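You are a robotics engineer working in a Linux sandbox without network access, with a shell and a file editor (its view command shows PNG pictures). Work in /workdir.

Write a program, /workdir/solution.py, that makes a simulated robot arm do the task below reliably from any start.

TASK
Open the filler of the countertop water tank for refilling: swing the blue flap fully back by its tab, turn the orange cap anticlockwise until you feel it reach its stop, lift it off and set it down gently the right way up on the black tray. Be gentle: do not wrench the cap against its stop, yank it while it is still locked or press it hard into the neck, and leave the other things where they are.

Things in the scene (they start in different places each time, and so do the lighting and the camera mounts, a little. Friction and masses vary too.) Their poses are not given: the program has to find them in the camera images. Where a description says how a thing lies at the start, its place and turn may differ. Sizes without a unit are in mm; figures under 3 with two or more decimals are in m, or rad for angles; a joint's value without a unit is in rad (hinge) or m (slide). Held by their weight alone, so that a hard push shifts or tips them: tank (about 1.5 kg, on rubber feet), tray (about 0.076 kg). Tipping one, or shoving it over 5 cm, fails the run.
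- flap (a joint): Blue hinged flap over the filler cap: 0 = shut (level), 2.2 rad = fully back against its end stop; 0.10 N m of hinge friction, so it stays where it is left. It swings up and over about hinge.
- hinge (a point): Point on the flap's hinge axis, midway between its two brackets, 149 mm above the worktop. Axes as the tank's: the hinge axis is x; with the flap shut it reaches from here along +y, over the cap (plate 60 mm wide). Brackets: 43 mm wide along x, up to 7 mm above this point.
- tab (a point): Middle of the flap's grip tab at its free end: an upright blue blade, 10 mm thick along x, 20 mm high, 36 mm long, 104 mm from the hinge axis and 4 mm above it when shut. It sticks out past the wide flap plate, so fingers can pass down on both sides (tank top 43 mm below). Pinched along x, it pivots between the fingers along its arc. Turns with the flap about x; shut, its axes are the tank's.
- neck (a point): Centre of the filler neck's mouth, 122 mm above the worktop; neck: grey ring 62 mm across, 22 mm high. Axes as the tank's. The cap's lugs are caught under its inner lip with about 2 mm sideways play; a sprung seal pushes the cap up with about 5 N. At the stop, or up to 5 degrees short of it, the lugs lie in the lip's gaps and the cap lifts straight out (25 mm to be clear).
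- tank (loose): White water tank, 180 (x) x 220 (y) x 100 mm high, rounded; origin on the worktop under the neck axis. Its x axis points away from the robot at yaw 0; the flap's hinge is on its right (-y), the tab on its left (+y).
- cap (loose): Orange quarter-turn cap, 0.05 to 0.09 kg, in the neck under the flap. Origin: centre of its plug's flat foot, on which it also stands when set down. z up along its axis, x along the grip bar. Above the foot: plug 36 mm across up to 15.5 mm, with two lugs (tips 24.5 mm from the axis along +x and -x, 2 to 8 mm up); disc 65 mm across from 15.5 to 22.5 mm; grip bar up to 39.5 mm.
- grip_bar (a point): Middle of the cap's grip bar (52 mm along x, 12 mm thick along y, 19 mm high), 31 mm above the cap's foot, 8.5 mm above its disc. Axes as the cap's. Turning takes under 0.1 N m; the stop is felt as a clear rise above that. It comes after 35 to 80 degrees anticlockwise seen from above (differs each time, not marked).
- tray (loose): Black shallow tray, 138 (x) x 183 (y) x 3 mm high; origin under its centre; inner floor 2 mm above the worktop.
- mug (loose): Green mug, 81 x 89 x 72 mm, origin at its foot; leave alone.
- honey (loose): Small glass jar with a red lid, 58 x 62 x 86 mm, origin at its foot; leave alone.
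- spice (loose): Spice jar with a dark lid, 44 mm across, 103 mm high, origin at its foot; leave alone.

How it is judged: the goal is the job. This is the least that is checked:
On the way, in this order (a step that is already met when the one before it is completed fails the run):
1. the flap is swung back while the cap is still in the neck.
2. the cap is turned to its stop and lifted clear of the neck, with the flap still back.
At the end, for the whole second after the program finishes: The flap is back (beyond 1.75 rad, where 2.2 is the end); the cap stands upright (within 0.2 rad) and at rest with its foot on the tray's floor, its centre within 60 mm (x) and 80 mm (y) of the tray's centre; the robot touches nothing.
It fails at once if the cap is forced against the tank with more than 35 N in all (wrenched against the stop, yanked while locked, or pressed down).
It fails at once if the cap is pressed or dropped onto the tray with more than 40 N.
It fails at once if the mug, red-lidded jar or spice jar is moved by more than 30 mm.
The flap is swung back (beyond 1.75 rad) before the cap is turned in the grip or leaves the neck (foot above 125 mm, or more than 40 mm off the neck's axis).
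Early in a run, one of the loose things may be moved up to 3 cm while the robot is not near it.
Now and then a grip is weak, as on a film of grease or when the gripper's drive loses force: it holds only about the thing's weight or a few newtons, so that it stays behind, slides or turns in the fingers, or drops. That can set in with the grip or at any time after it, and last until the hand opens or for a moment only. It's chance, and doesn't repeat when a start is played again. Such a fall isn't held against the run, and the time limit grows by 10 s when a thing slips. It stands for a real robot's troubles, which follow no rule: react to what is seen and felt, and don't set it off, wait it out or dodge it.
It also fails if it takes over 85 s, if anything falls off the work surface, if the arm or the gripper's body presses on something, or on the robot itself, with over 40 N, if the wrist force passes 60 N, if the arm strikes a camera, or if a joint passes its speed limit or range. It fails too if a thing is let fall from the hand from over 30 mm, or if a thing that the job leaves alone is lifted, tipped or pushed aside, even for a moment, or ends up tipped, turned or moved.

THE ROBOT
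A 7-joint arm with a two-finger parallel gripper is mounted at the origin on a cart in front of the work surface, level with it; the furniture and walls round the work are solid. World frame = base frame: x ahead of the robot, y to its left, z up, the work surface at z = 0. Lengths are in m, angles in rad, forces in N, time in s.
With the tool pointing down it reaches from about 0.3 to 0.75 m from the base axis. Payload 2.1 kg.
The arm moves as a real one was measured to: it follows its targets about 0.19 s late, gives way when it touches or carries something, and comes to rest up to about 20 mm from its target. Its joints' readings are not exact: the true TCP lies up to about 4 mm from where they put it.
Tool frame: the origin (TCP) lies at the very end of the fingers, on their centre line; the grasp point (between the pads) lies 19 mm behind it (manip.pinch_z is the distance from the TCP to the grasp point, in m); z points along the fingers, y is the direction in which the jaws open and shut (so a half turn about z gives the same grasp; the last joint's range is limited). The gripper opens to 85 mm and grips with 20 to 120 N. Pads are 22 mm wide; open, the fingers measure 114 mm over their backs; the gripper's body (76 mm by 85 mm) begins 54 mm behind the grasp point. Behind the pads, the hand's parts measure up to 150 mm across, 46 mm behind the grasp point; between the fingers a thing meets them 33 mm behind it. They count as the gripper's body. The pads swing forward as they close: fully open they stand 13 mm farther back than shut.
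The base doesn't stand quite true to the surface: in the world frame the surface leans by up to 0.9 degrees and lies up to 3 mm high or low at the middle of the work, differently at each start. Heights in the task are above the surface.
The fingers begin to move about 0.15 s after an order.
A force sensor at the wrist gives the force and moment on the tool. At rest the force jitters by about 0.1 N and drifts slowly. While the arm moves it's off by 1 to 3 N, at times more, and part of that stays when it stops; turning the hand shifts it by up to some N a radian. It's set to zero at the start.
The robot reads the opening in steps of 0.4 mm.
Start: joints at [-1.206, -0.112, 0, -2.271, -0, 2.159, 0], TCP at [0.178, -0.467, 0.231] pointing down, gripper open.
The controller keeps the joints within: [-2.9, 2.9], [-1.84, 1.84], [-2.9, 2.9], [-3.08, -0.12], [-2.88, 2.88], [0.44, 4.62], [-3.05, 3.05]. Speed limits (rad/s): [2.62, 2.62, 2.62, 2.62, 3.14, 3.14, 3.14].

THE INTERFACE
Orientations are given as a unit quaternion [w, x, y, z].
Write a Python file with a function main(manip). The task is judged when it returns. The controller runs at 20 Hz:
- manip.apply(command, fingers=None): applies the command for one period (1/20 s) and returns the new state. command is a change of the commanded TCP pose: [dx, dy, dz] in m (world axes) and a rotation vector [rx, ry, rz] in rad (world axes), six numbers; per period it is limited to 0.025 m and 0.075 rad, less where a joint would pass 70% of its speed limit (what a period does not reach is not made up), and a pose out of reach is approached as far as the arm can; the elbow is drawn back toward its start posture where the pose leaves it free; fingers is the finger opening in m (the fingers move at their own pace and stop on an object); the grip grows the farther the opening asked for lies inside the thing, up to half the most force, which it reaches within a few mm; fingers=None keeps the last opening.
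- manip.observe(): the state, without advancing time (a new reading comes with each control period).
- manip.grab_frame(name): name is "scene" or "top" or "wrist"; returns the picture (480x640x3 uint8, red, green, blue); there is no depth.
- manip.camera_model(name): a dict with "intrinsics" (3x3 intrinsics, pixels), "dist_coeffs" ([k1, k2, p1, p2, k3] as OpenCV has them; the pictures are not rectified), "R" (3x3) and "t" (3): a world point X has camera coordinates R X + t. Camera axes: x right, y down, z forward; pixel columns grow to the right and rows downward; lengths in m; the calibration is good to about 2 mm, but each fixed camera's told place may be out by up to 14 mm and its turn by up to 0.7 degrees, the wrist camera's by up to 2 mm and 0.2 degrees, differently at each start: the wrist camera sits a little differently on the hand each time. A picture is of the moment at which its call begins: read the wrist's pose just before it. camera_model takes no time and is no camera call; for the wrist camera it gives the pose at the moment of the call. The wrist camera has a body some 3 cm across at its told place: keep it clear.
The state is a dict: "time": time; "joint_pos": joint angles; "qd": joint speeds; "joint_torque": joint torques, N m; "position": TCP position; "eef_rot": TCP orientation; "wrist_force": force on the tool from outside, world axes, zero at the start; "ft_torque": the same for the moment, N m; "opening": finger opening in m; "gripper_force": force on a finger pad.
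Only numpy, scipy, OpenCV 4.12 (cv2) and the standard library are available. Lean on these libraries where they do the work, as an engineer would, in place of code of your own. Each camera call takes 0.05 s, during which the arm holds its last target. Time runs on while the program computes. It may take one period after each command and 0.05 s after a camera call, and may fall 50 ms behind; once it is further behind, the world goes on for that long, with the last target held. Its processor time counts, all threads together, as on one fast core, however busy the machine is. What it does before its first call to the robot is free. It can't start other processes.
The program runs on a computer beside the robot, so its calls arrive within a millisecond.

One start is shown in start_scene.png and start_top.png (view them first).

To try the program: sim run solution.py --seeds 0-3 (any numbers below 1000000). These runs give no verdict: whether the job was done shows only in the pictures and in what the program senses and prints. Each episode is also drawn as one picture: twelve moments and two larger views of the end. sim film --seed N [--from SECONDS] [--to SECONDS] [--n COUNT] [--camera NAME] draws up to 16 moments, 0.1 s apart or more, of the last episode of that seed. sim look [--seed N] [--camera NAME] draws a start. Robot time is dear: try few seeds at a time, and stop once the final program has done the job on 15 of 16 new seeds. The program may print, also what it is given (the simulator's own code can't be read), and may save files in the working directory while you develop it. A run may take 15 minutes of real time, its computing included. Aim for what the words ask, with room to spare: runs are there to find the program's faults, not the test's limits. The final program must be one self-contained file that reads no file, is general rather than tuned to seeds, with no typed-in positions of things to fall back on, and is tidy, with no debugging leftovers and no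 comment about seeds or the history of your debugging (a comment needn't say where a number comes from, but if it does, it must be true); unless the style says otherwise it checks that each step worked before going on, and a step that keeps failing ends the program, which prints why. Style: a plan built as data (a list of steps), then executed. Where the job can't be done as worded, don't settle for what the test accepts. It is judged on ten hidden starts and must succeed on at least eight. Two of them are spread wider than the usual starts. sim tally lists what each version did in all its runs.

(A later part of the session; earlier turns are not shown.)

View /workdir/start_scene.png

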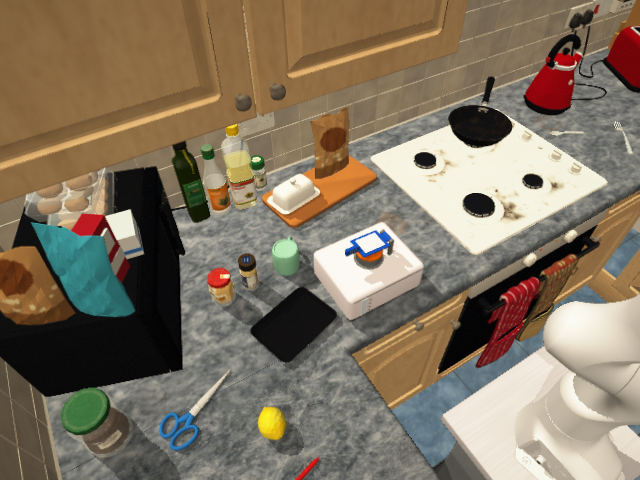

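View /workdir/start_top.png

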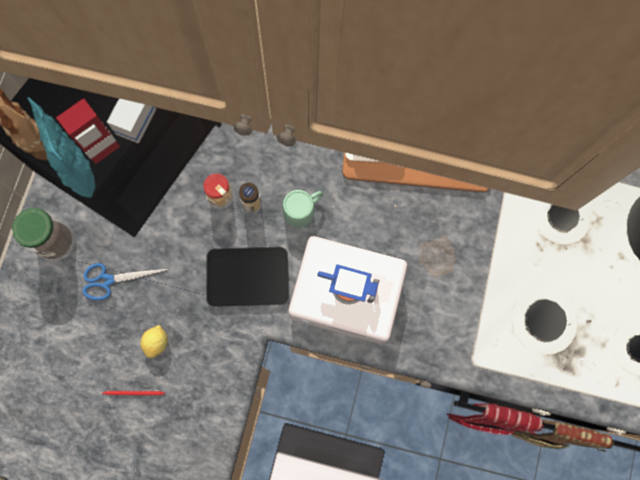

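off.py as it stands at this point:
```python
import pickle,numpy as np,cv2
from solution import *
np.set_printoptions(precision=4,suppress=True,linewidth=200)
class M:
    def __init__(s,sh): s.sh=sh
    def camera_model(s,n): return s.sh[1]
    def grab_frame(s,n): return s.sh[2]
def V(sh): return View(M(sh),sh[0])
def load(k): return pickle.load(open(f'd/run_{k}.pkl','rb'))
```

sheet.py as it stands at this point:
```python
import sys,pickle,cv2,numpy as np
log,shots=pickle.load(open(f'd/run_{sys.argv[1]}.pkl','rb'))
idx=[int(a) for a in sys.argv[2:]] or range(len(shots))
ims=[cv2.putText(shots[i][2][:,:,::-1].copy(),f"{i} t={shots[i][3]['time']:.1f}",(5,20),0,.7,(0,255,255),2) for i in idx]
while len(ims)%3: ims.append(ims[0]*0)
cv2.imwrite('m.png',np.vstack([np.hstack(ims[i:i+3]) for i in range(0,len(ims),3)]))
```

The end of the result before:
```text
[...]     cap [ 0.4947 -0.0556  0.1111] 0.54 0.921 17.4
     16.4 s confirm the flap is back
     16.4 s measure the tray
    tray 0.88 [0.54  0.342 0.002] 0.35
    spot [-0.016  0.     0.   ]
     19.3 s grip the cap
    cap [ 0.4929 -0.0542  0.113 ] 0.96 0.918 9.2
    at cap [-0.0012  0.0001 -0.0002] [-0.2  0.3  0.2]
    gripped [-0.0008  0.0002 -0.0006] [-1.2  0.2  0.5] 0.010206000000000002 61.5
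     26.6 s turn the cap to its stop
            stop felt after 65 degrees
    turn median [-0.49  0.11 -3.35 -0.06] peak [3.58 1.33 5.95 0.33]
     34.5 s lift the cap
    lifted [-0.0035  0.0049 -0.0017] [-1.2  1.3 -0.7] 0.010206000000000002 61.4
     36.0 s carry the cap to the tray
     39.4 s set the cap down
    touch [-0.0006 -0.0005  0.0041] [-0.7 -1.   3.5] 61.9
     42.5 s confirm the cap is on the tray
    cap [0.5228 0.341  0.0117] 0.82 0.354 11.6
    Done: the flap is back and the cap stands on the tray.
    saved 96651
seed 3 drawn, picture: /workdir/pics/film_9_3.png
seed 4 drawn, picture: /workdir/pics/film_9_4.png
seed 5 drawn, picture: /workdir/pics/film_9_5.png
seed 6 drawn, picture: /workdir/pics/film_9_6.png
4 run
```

```bash
cd /workdir; cat > tr.py <<'E'
from off import *
import sys
def trace(k,t0,t1,st=1):
    log,sh=load(k); print('---',k)
    b=None
    for i,(s,c,f) in enumerate(log):
        if f==BAR_SQUEEZE and log[i-1][2]!=BAR_SQUEEZE: b=np.mean([np.r_[x[0]['wrist_force'],x[0]['ft_torque']] for x in log[i-6:i]],0)
        if t0<=s['time']<=t1 and i%st==0:
            R=Rotation.from_quat(np.roll(s['eef_rot'],-1)); x=R.apply([1,0,0]); w=np.r_[s['wrist_force'],s['ft_torque']]-b
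            print('%.2f yaw %.1f z %.4f'%(s['time'],np.degrees(np.arctan2(x[1],x[0])),s['position'][2]),'tilt',R.apply([0,0,1])[:2].round(3),w[:3].round(1),w[3:].round(2),round(s['opening']*1000,1),round(s['gripper_force']))
if __name__=='__main__':
    trace(86477,32.6,35.2); trace(86477,44.9,46.5,2); trace(46767,34.2,35.7,2); trace(44269,35.5,37,2); trace(96651,33,34.5,2)
E
python3 tr.py; python3 sheet.py 86477 3 4 5 6 7 8 9 10 11
```

View /workdir/m.png

```text
--- 86477
32.62 yaw 96.1 z 0.1346 tilt [-0.001 -0.   ] [-1.5  0.1  8.1] [-0.34  0.43 -0.05] 10.6 62
32.67 yaw 96.4 z 0.1346 tilt [-0.001 -0.   ] [-0.9  0.2  7.5] [-0.33  0.37 -0.05] 10.6 62
32.72 yaw 96.8 z 0.1346 tilt [-0.001 -0.   ] [-0.7  0.4  7.8] [-0.33  0.31 -0.06] 10.6 62
32.77 yaw 97.1 z 0.1346 tilt [-0.001 -0.   ] [-0.5  0.4  7.7] [-0.33  0.26 -0.06] 10.6 62
32.82 yaw 97.4 z 0.1346 tilt [-0.001 -0.   ] [-0.9  0.3  7.7] [-0.33  0.21 -0.05] 10.6 62
32.87 yaw 97.7 z 0.1346 tilt [-0.001 -0.   ] [-1.   0.3  7.5] [-0.3   0.22 -0.04] 10.6 62
32.92 yaw 98.0 z 0.1346 tilt [-0.001 -0.   ] [-0.8 -0.1  7.3] [-0.32  0.18 -0.05] 10.6 62
32.97 yaw 98.4 z 0.1346 tilt [-0.001 -0.   ] [-0.9  0.1  7.5] [-0.31  0.15 -0.05] 10.6 62
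33.02 yaw 98.7 z 0.1346 tilt [-0.001 -0.   ] [-0.6  0.2  7.3] [-0.29  0.13 -0.04] 10.6 62
33.07 yaw 99.0 z 0.1346 tilt [-0.001 -0.   ] [-0.3  0.2  7.4] [-0.31  0.08 -0.05] 10.6 62
33.12 yaw 99.3 z 0.1346 tilt [-0.001 -0.   ] [-0.2  0.1  7.4] [-0.29  0.06 -0.04] 10.6 62
33.17 yaw 99.6 z 0.1346 tilt [-0.001 -0.   ] [0.  0.8 7.3] [-0.29  0.04 -0.04] 10.6 62
33.22 yaw 99.9 z 0.1346 tilt [-0.001 -0.   ] [-0.1  0.5  7. ] [-0.29  0.02 -0.05] 10.6 62
33.27 yaw 100.2 z 0.1346 tilt [-0.001 -0.   ] [-0.2  0.   7.3] [-0.28  0.04 -0.08] 10.6 62
33.32 yaw 100.5 z 0.1346 tilt [-0.001 -0.   ] [0.5 0.2 7.5] [-0.29  0.   -0.11] 10.6 62
33.37 yaw 100.8 z 0.1346 tilt [-0.001 -0.   ] [0.3 0.2 7.5] [-0.32  0.04 -0.13] 10.6 62
33.42 yaw 101.1 z 0.1346 tilt [-0.001 -0.   ] [0.3 0.3 7.2] [-0.35  0.05 -0.15] 10.6 62
33.47 yaw 101.3 z 0.1346 tilt [-0.001 -0.   ] [-0.2  0.1  7.4] [-0.35  0.04 -0.18] 10.6 62
33.52 yaw 101.6 z 0.1346 tilt [-0.001 -0.   ] [-0.4  0.3  7.3] [-0.34  0.03 -0.2 ] 10.6 62
33.57 yaw 101.9 z 0.1346 tilt [-0.001 -0.   ] [-0.2  0.3  7.4] [-0.38  0.07 -0.2 ] 10.6 62
33.62 yaw 102.1 z 0.1346 tilt [-0.001 -0.   ] [-0.2  0.4  7.4] [-0.3   0.04 -0.19] 10.6 62
33.67 yaw 101.8 z 0.1346 tilt [-0.001 -0.   ] [0.2 0.7 7.7] [-0.2   0.01 -0.09] 10.6 61
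33.72 yaw 101.5 z 0.1346 tilt [-0.001 -0.   ] [0.4 0.6 7.7] [-0.16 -0.   -0.02] 10.6 61
33.77 yaw 101.3 z 0.1346 tilt [-0.001 -0.   ] [0.1 1.  7.7] [-0.16  0.01  0.02] 10.6 62
33.82 yaw 101.2 z 0.1346 tilt [-0.001 -0.   ] [-0.   0.7  7.5] [-0.16  0.01  0.03] 10.6 62
33.87 yaw 101.1 z 0.1346 tilt [-0.001 -0.   ] [0.2 1.  7.5] [-0.14  0.    0.03] 10.6 62
33.92 yaw 101.1 z 0.1346 tilt [-0.001 -0.   ] [-0.1  1.1  7.5] [-0.13  0.01  0.04] 10.6 62
33.97 yaw 101.0 z 0.1346 tilt [-0.001 -0.   ] [0.2 0.8 7.5] [-0.13  0.01  0.04] 10.6 62
34.02 yaw 101.0 z 0.1346 tilt [-0.001 -0.   ] [0.2 0.9 7.4] [-0.12  0.01  0.05] 10.6 62
34.07 yaw 100.9 z 0.1346 tilt [-0.001 -0.   ] [0.3 1.  6.8] [-0.1  -0.02  0.05] 10.6 61
34.12 yaw 100.9 z 0.1346 tilt [-0.001 -0.   ] [0.4 1.1 6.4] [-0.08 -0.04  0.06] 10.6 61
34.17 yaw 100.8 z 0.1346 tilt [-0.001 -0.   ] [0.4 1.4 5.9] [-0.06 -0.04  0.05] 10.6 61
34.22 yaw 100.8 z 0.1347 tilt [-0.001 -0.   ] [0.5 0.9 5.8] [-0.05 -0.06  0.05] 10.6 61
34.27 yaw 100.7 z 0.1347 tilt [-0.001 -0.   ] [0.4 1.2 4.7] [-0.03 -0.08  0.04] 10.6 61
34.32 yaw 100.7 z 0.1348 tilt [-0.001 -0.   ] [0.3 1.4 4.6] [-0.04  0.04  0.04] 10.6 61
34.37 yaw 100.6 z 0.1351 tilt [-0.001 -0.   ] [-1.2  0.8  4.2] [-0.11  0.38  0.05] 10.6 61
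34.42 yaw 100.6 z 0.1356 tilt [-0. -0.] [-1.5  0.7  4.1] [-0.12  0.45  0.05] 10.6 61
34.47 yaw 100.6 z 0.1361 tilt [0. 0.] [-1.3  1.1  3.4] [-0.14  0.43  0.05] 10.6 61
34.52 yaw 100.5 z 0.1367 tilt [0.001 0.   ] [-1.1  0.7  3.9] [-0.13  0.37  0.05] 10.6 61
34.57 yaw 100.5 z 0.1374 tilt [0.001 0.   ] [-0.3  1.2  0.3] [-0.1   0.02  0.04] 10.6 61
34.62 yaw 100.5 z 0.1375 tilt [0.001 0.   ] [0.3 0.9 0.7] [-0.32 -0.04  0.04] 10.6 61
34.67 yaw 100.5 z 0.1375 tilt [0.001 0.   ] [0.4 0.6 0.3] [-0.32 -0.07  0.04] 10.6 61
34.72 yaw 100.4 z 0.1376 tilt [0.001 0.   ] [ 0.3  0.8 -0.6] [-0.23 -0.16  0.04] 10.6 61
34.77 yaw 100.4 z 0.1377 tilt [0.001 0.   ] [ 1.2  1.2 -1.9] [-0.22 -0.31  0.02] 10.6 60
34.82 yaw 100.4 z 0.1379 tilt [0.001 0.   ] [ 1.3  1.2 -3.3] [-0.24 -0.46  0.01] 10.6 60
34.87 yaw 100.4 z 0.1380 tilt [0.001 0.   ] [ 2.   1.  -4.1] [-0.25 -0.6   0.01] 10.6 60
34.92 yaw 100.4 z 0.1382 tilt [0.001 0.   ] [ 2.4  1.2 -5.2] [-0.26 -0.71  0.  ] 10.6 60
34.97 yaw 100.4 z 0.1384 tilt [0.001 0.   ] [ 2.7  0.8 -6.3] [-0.3  -0.82 -0.  ] 10.6 60
35.02 yaw 100.4 z 0.1386 tilt [ 0. -0.] [ 3.3  1.2 -7.7] [-0.28 -0.96 -0.  ] 10.6 59
35.07 yaw 100.4 z 0.1388 tilt [-0.001 -0.   ] [ 3.6  1.3 -9.1] [-0.33 -1.09 -0.01] 10.6 59
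35.12 yaw 100.4 z 0.1391 tilt [-0.002 -0.   ] [  3.7   1.4 -10.1] [-0.27 -1.05 -0.01] 10.6 59
35.17 yaw 100.4 z 0.1391 tilt [-0.003 -0.001] [ 2.3  1.  -8.7] [-0.37 -0.89 -0.01] 10.6 59
--- 86477
44.92 yaw -78.1 z 0.1424 tilt [ 0.001 -0.   ] [-1.1 -0.1  2.1] [ 0.02  0.28 -0.06] 10.2 61
45.02 yaw -78.1 z 0.1424 tilt [ 0.001 -0.   ] [-1.3 -0.2  1.8] [ 0.03  0.27 -0.06] 10.2 61
45.12 yaw -78.0 z 0.1424 tilt [ 0.001 -0.   ] [-1.3  0.1  1.9] [ 0.02  0.27 -0.08] 10.2 61
45.22 yaw -77.7 z 0.1423 tilt [ 0.001 -0.   ] [-1.2 -0.3  2.1] [ 0.01  0.31 -0.15] 10.2 61
45.32 yaw -77.2 z 0.1423 tilt [ 0. -0.] [-1.5 -0.6  2.7] [-0.06  0.39 -0.14] 10.2 61
45.42 yaw -76.6 z 0.1424 tilt [ 0. -0.] [-1.3 -0.8  2.3] [-0.12  0.35 -0.15] 10.2 61
45.52 yaw -76.0 z 0.1425 tilt [ 0. -0.] [-1.3 -0.6  2.1] [-0.15  0.33 -0.15] 10.2 61
45.62 yaw -75.3 z 0.1426 tilt [ 0. -0.] [-0.9 -0.4  2. ] [-0.13  0.29 -0.15] 10.2 61
45.72 yaw -74.7 z 0.1427 tilt [ 0. -0.] [-1.2 -0.4  2.4] [-0.11  0.34 -0.13] 10.2 61
45.82 yaw -74.0 z 0.1429 tilt [ 0. -0.] [-1.2 -0.7  2.4] [-0.14  0.3  -0.14] 10.2 61
45.92 yaw -73.4 z 0.1430 tilt [ 0. -0.] [-1.4 -1.   2.4] [-0.14  0.37 -0.12] 10.2 61
46.02 yaw -72.7 z 0.1431 tilt [ 0. -0.] [-1.7 -1.3  1.8] [-0.18  0.33 -0.15] 10.2 61
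46.12 yaw -72.1 z 0.1433 tilt [ 0. -0.] [-0.5 -0.7  1.1] [-0.08  0.15 -0.19] 10.2 61
46.22 yaw -71.6 z 0.1433 tilt [ 0. -0.] [-0.5 -0.4  1.1] [ 0.05  0.11 -0.29] 10.2 61
46.32 yaw -71.2 z 0.1433 tilt [ 0. -0.] [-0.5  0.1  0.9] [ 0.15  0.1  -0.34] 10.2 62
46.42 yaw -71.9 z 0.1433 tilt [ 0. -0.] [-0.7  0.4  1. ] [ 0.18  0.18 -0.18] 10.2 61
--- 46767
34.27 yaw -62.5 z 0.1317 tilt [-0.001 -0.   ] [-0.5 -0.4 -2.9] [-0.1   0.16 -0.07] 10.2 61
34.37 yaw -61.9 z 0.1317 tilt [-0.001  0.   ] [-0.4 -0.3 -3.3] [-0.06 -0.   -0.11] 10.2 60
34.47 yaw -61.3 z 0.1318 tilt [-0.001  0.   ] [-0.1  0.2 -2.9] [-0.04 -0.09 -0.16] 10.2 61
34.57 yaw -60.8 z 0.1320 tilt [-0.     0.001] [ 0.6  0.1 -3.2] [ 0.   -0.28 -0.18] 10.2 61
34.67 yaw -60.1 z 0.1334 tilt [0.002 0.001] [-1.8  0.   2.4] [-0.22  0.49 -0.02] 10.2 61
34.77 yaw -59.3 z 0.1358 tilt [0.007 0.002] [-0.9  0.7 -0.7] [ 0.07  0.05 -0.01] 10.2 61
34.87 yaw -58.6 z 0.1360 tilt [0.007 0.002] [-0.4  0.5 -0.5] [ 0.07  0.02 -0.01] 10.2 61
34.97 yaw -57.9 z 0.1352 tilt [0.005 0.002] [ 1.4  1.5 -0.7] [ 0.29 -0.54 -0.05] 10.2 61
35.07 yaw -57.3 z 0.1352 tilt [0.005 0.002] [ 0.8  1.3 -0.8] [ 0.22 -0.45 -0.04] 10.2 61
35.17 yaw -56.7 z 0.1352 tilt [0.006 0.002] [ 0.3  0.7 -1. ] [ 0.16 -0.24 -0.02] 10.2 61
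35.27 yaw -56.1 z 0.1353 tilt [0.006 0.002] [ 0.5  0.8 -1.2] [ 0.07 -0.26 -0.08] 10.2 61
35.37 yaw -55.6 z 0.1353 tilt [0.006 0.002] [ 1.4  0.9 -0.7] [ 0.17 -0.32 -0.22] 10.2 61
35.47 yaw -55.3 z 0.1353 tilt [0.006 0.002] [ 1.1  0.7 -1.1] [ 0.05 -0.37 -0.3 ] 10.2 61
35.57 yaw -55.9 z 0.1353 tilt [0.006 0.004] [ 0.9  0.2 -0.8] [-0.13 -0.29 -0.11] 10.2 61
35.67 yaw -56.1 z 0.1353 tilt [0.006 0.004] [ 0.9  0.3 -0.6] [-0.   -0.19 -0.05] 10.2 61
--- 44269
35.55 yaw -72.9 z 0.1296 tilt [ 0.001 -0.   ] [-0.8  0.   0.9] [ 0.1   0.03 -0.07] 10.6 61
35.65 yaw -72.3 z 0.1297 tilt [ 0.001 -0.   ] [-1.2  0.1  0.9] [ 0.1   0.07 -0.07] 10.6 61
35.75 yaw -71.6 z 0.1298 tilt [ 0.001 -0.   ] [-1.   0.5  1.1] [ 0.13  0.07 -0.06] 10.6 61
35.85 yaw -71.0 z 0.1300 tilt [ 0.002 -0.   ] [-0.4  0.3  1.5] [ 0.14  0.06 -0.06] 10.6 61
35.95 yaw -70.3 z 0.1303 tilt [ 0.002 -0.   ] [-1.2  0.1  2.4] [ 0.2   0.18 -0.03] 10.6 61
36.05 yaw -69.7 z 0.1307 tilt [ 0.003 -0.   ] [-1.   0.4  1.9] [ 0.17  0.09 -0.06] 10.6 61
36.15 yaw -69.1 z 0.1307 tilt [ 0.003 -0.   ] [-1.1  0.6  2.6] [ 0.15  0.14 -0.08] 10.6 61
36.25 yaw -68.5 z 0.1307 tilt [ 0.002 -0.   ] [-1.1  0.   3.5] [ 0.13  0.17 -0.08] 10.6 61
36.35 yaw -67.9 z 0.1306 tilt [ 0.002 -0.   ] [-1.5 -0.   3.6] [ 0.11  0.19 -0.08] 10.6 61
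36.45 yaw -67.3 z 0.1305 tilt [ 0.002 -0.   ] [-1.3  0.2  4.3] [ 0.09  0.19 -0.09] 10.6 61
36.55 yaw -66.6 z 0.1304 tilt [ 0.001 -0.   ] [-1.5 -0.1  4.3] [ 0.05  0.17 -0.09] 10.6 61
36.65 yaw -66.0 z 0.1302 tilt [ 0.001 -0.   ] [-1.5  0.2  4.5] [ 0.14  0.15 -0.16] 10.6 61
36.75 yaw -65.6 z 0.1302 tilt [ 0.001 -0.   ] [-1.4  0.4  4.2] [ 0.13  0.12 -0.31] 10.6 61
36.85 yaw -65.8 z 0.1303 tilt [ 0.001 -0.   ] [0.9 0.2 2. ] [ 0.2  -0.53 -0.18] 10.6 61
36.95 yaw -66.2 z 0.1303 tilt [ 0.001 -0.   ] [1.2 0.6 2.3] [ 0.19 -0.64 -0.03] 10.6 61
--- 96651
33.00 yaw -69.4 z 0.1416 tilt [ 0.005 -0.   ] [-1.6  1.3 -0.3] [-0.07  0.22  0.04] 10.2 61
33.10 yaw -68.8 z 0.1415 tilt [ 0.005 -0.   ] [-1.2  0.9 -0.5] [-0.03  0.17  0.02] 10.2 61
33.20 yaw -68.2 z 0.1413 tilt [ 0.004 -0.   ] [-1.   1.4 -0.2] [0.08 0.05 0.01] 10.2 61
33.30 yaw -67.6 z 0.1409 tilt [0.003 0.   ] [-1.   0.6  1.5] [-0.09 -0.04  0.02] 10.2 62
33.40 yaw -67.0 z 0.1408 tilt [0.003 0.   ] [-0.6  0.9  1. ] [-0.01 -0.14  0.01] 10.2 62
33.50 yaw -66.3 z 0.1408 tilt [0.003 0.   ] [-0.2  0.9  1.8] [-0.04 -0.2   0.01] 10.2 62
33.60 yaw -65.7 z 0.1408 tilt [0.003 0.   ] [-0.1  0.3  2.2] [-0.06 -0.24  0.  ] 10.2 62
33.70 yaw -65.1 z 0.1408 tilt [0.003 0.   ] [-0.3  0.6  1.8] [-0.07 -0.24 -0.  ] 10.2 62
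33.80 yaw -64.5 z 0.1408 tilt [0.003 0.   ] [-0.8  0.4  2.6] [-0.22  0.07 -0.06] 10.2 62
33.90 yaw -64.0 z 0.1408 tilt [0.003 0.   ] [-1.9  0.2  4.1] [-0.19  0.37 -0.09] 10.2 62
34.00 yaw -63.4 z 0.1406 tilt [0.003 0.   ] [-1.9  0.2  4.5] [-0.22  0.26 -0.09] 10.2 62
34.10 yaw -62.8 z 0.1405 tilt [0.002 0.   ] [-1.1  0.   4.3] [-0.19  0.05 -0.19] 10.2 62
34.20 yaw -62.4 z 0.1404 tilt [0.002 0.   ] [-1.2 -0.1  4. ] [-0.15  0.05 -0.32] 10.2 62
34.30 yaw -62.7 z 0.1405 tilt [0.003 0.002] [-1.2  0.4  1.9] [-0.13  0.04 -0.18] 10.2 62
34.40 yaw -63.2 z 0.1405 tilt [0.003 0.003] [-1.   0.5  2.8] [-0.19  0.08 -0.03] 10.2 62
34.50 yaw -63.3 z 0.1405 tilt [0.003 0.003] [-0.3 -0.   2.9] [-0.2  -0.16 -0.01] 10.2 62
Traceback (most recent call last):
  File "/workdir/sheet.py", line 4, in <module>
    ims=[cv2.putText(shots[i][2][:,:,::-1].copy(),f"{i} t={shots[i][3]['time']:.1f}",(5,20),0,.7,(0,255,255),2) for i in idx]
                     ~~~~~^^^
IndexError: list index out of range
```

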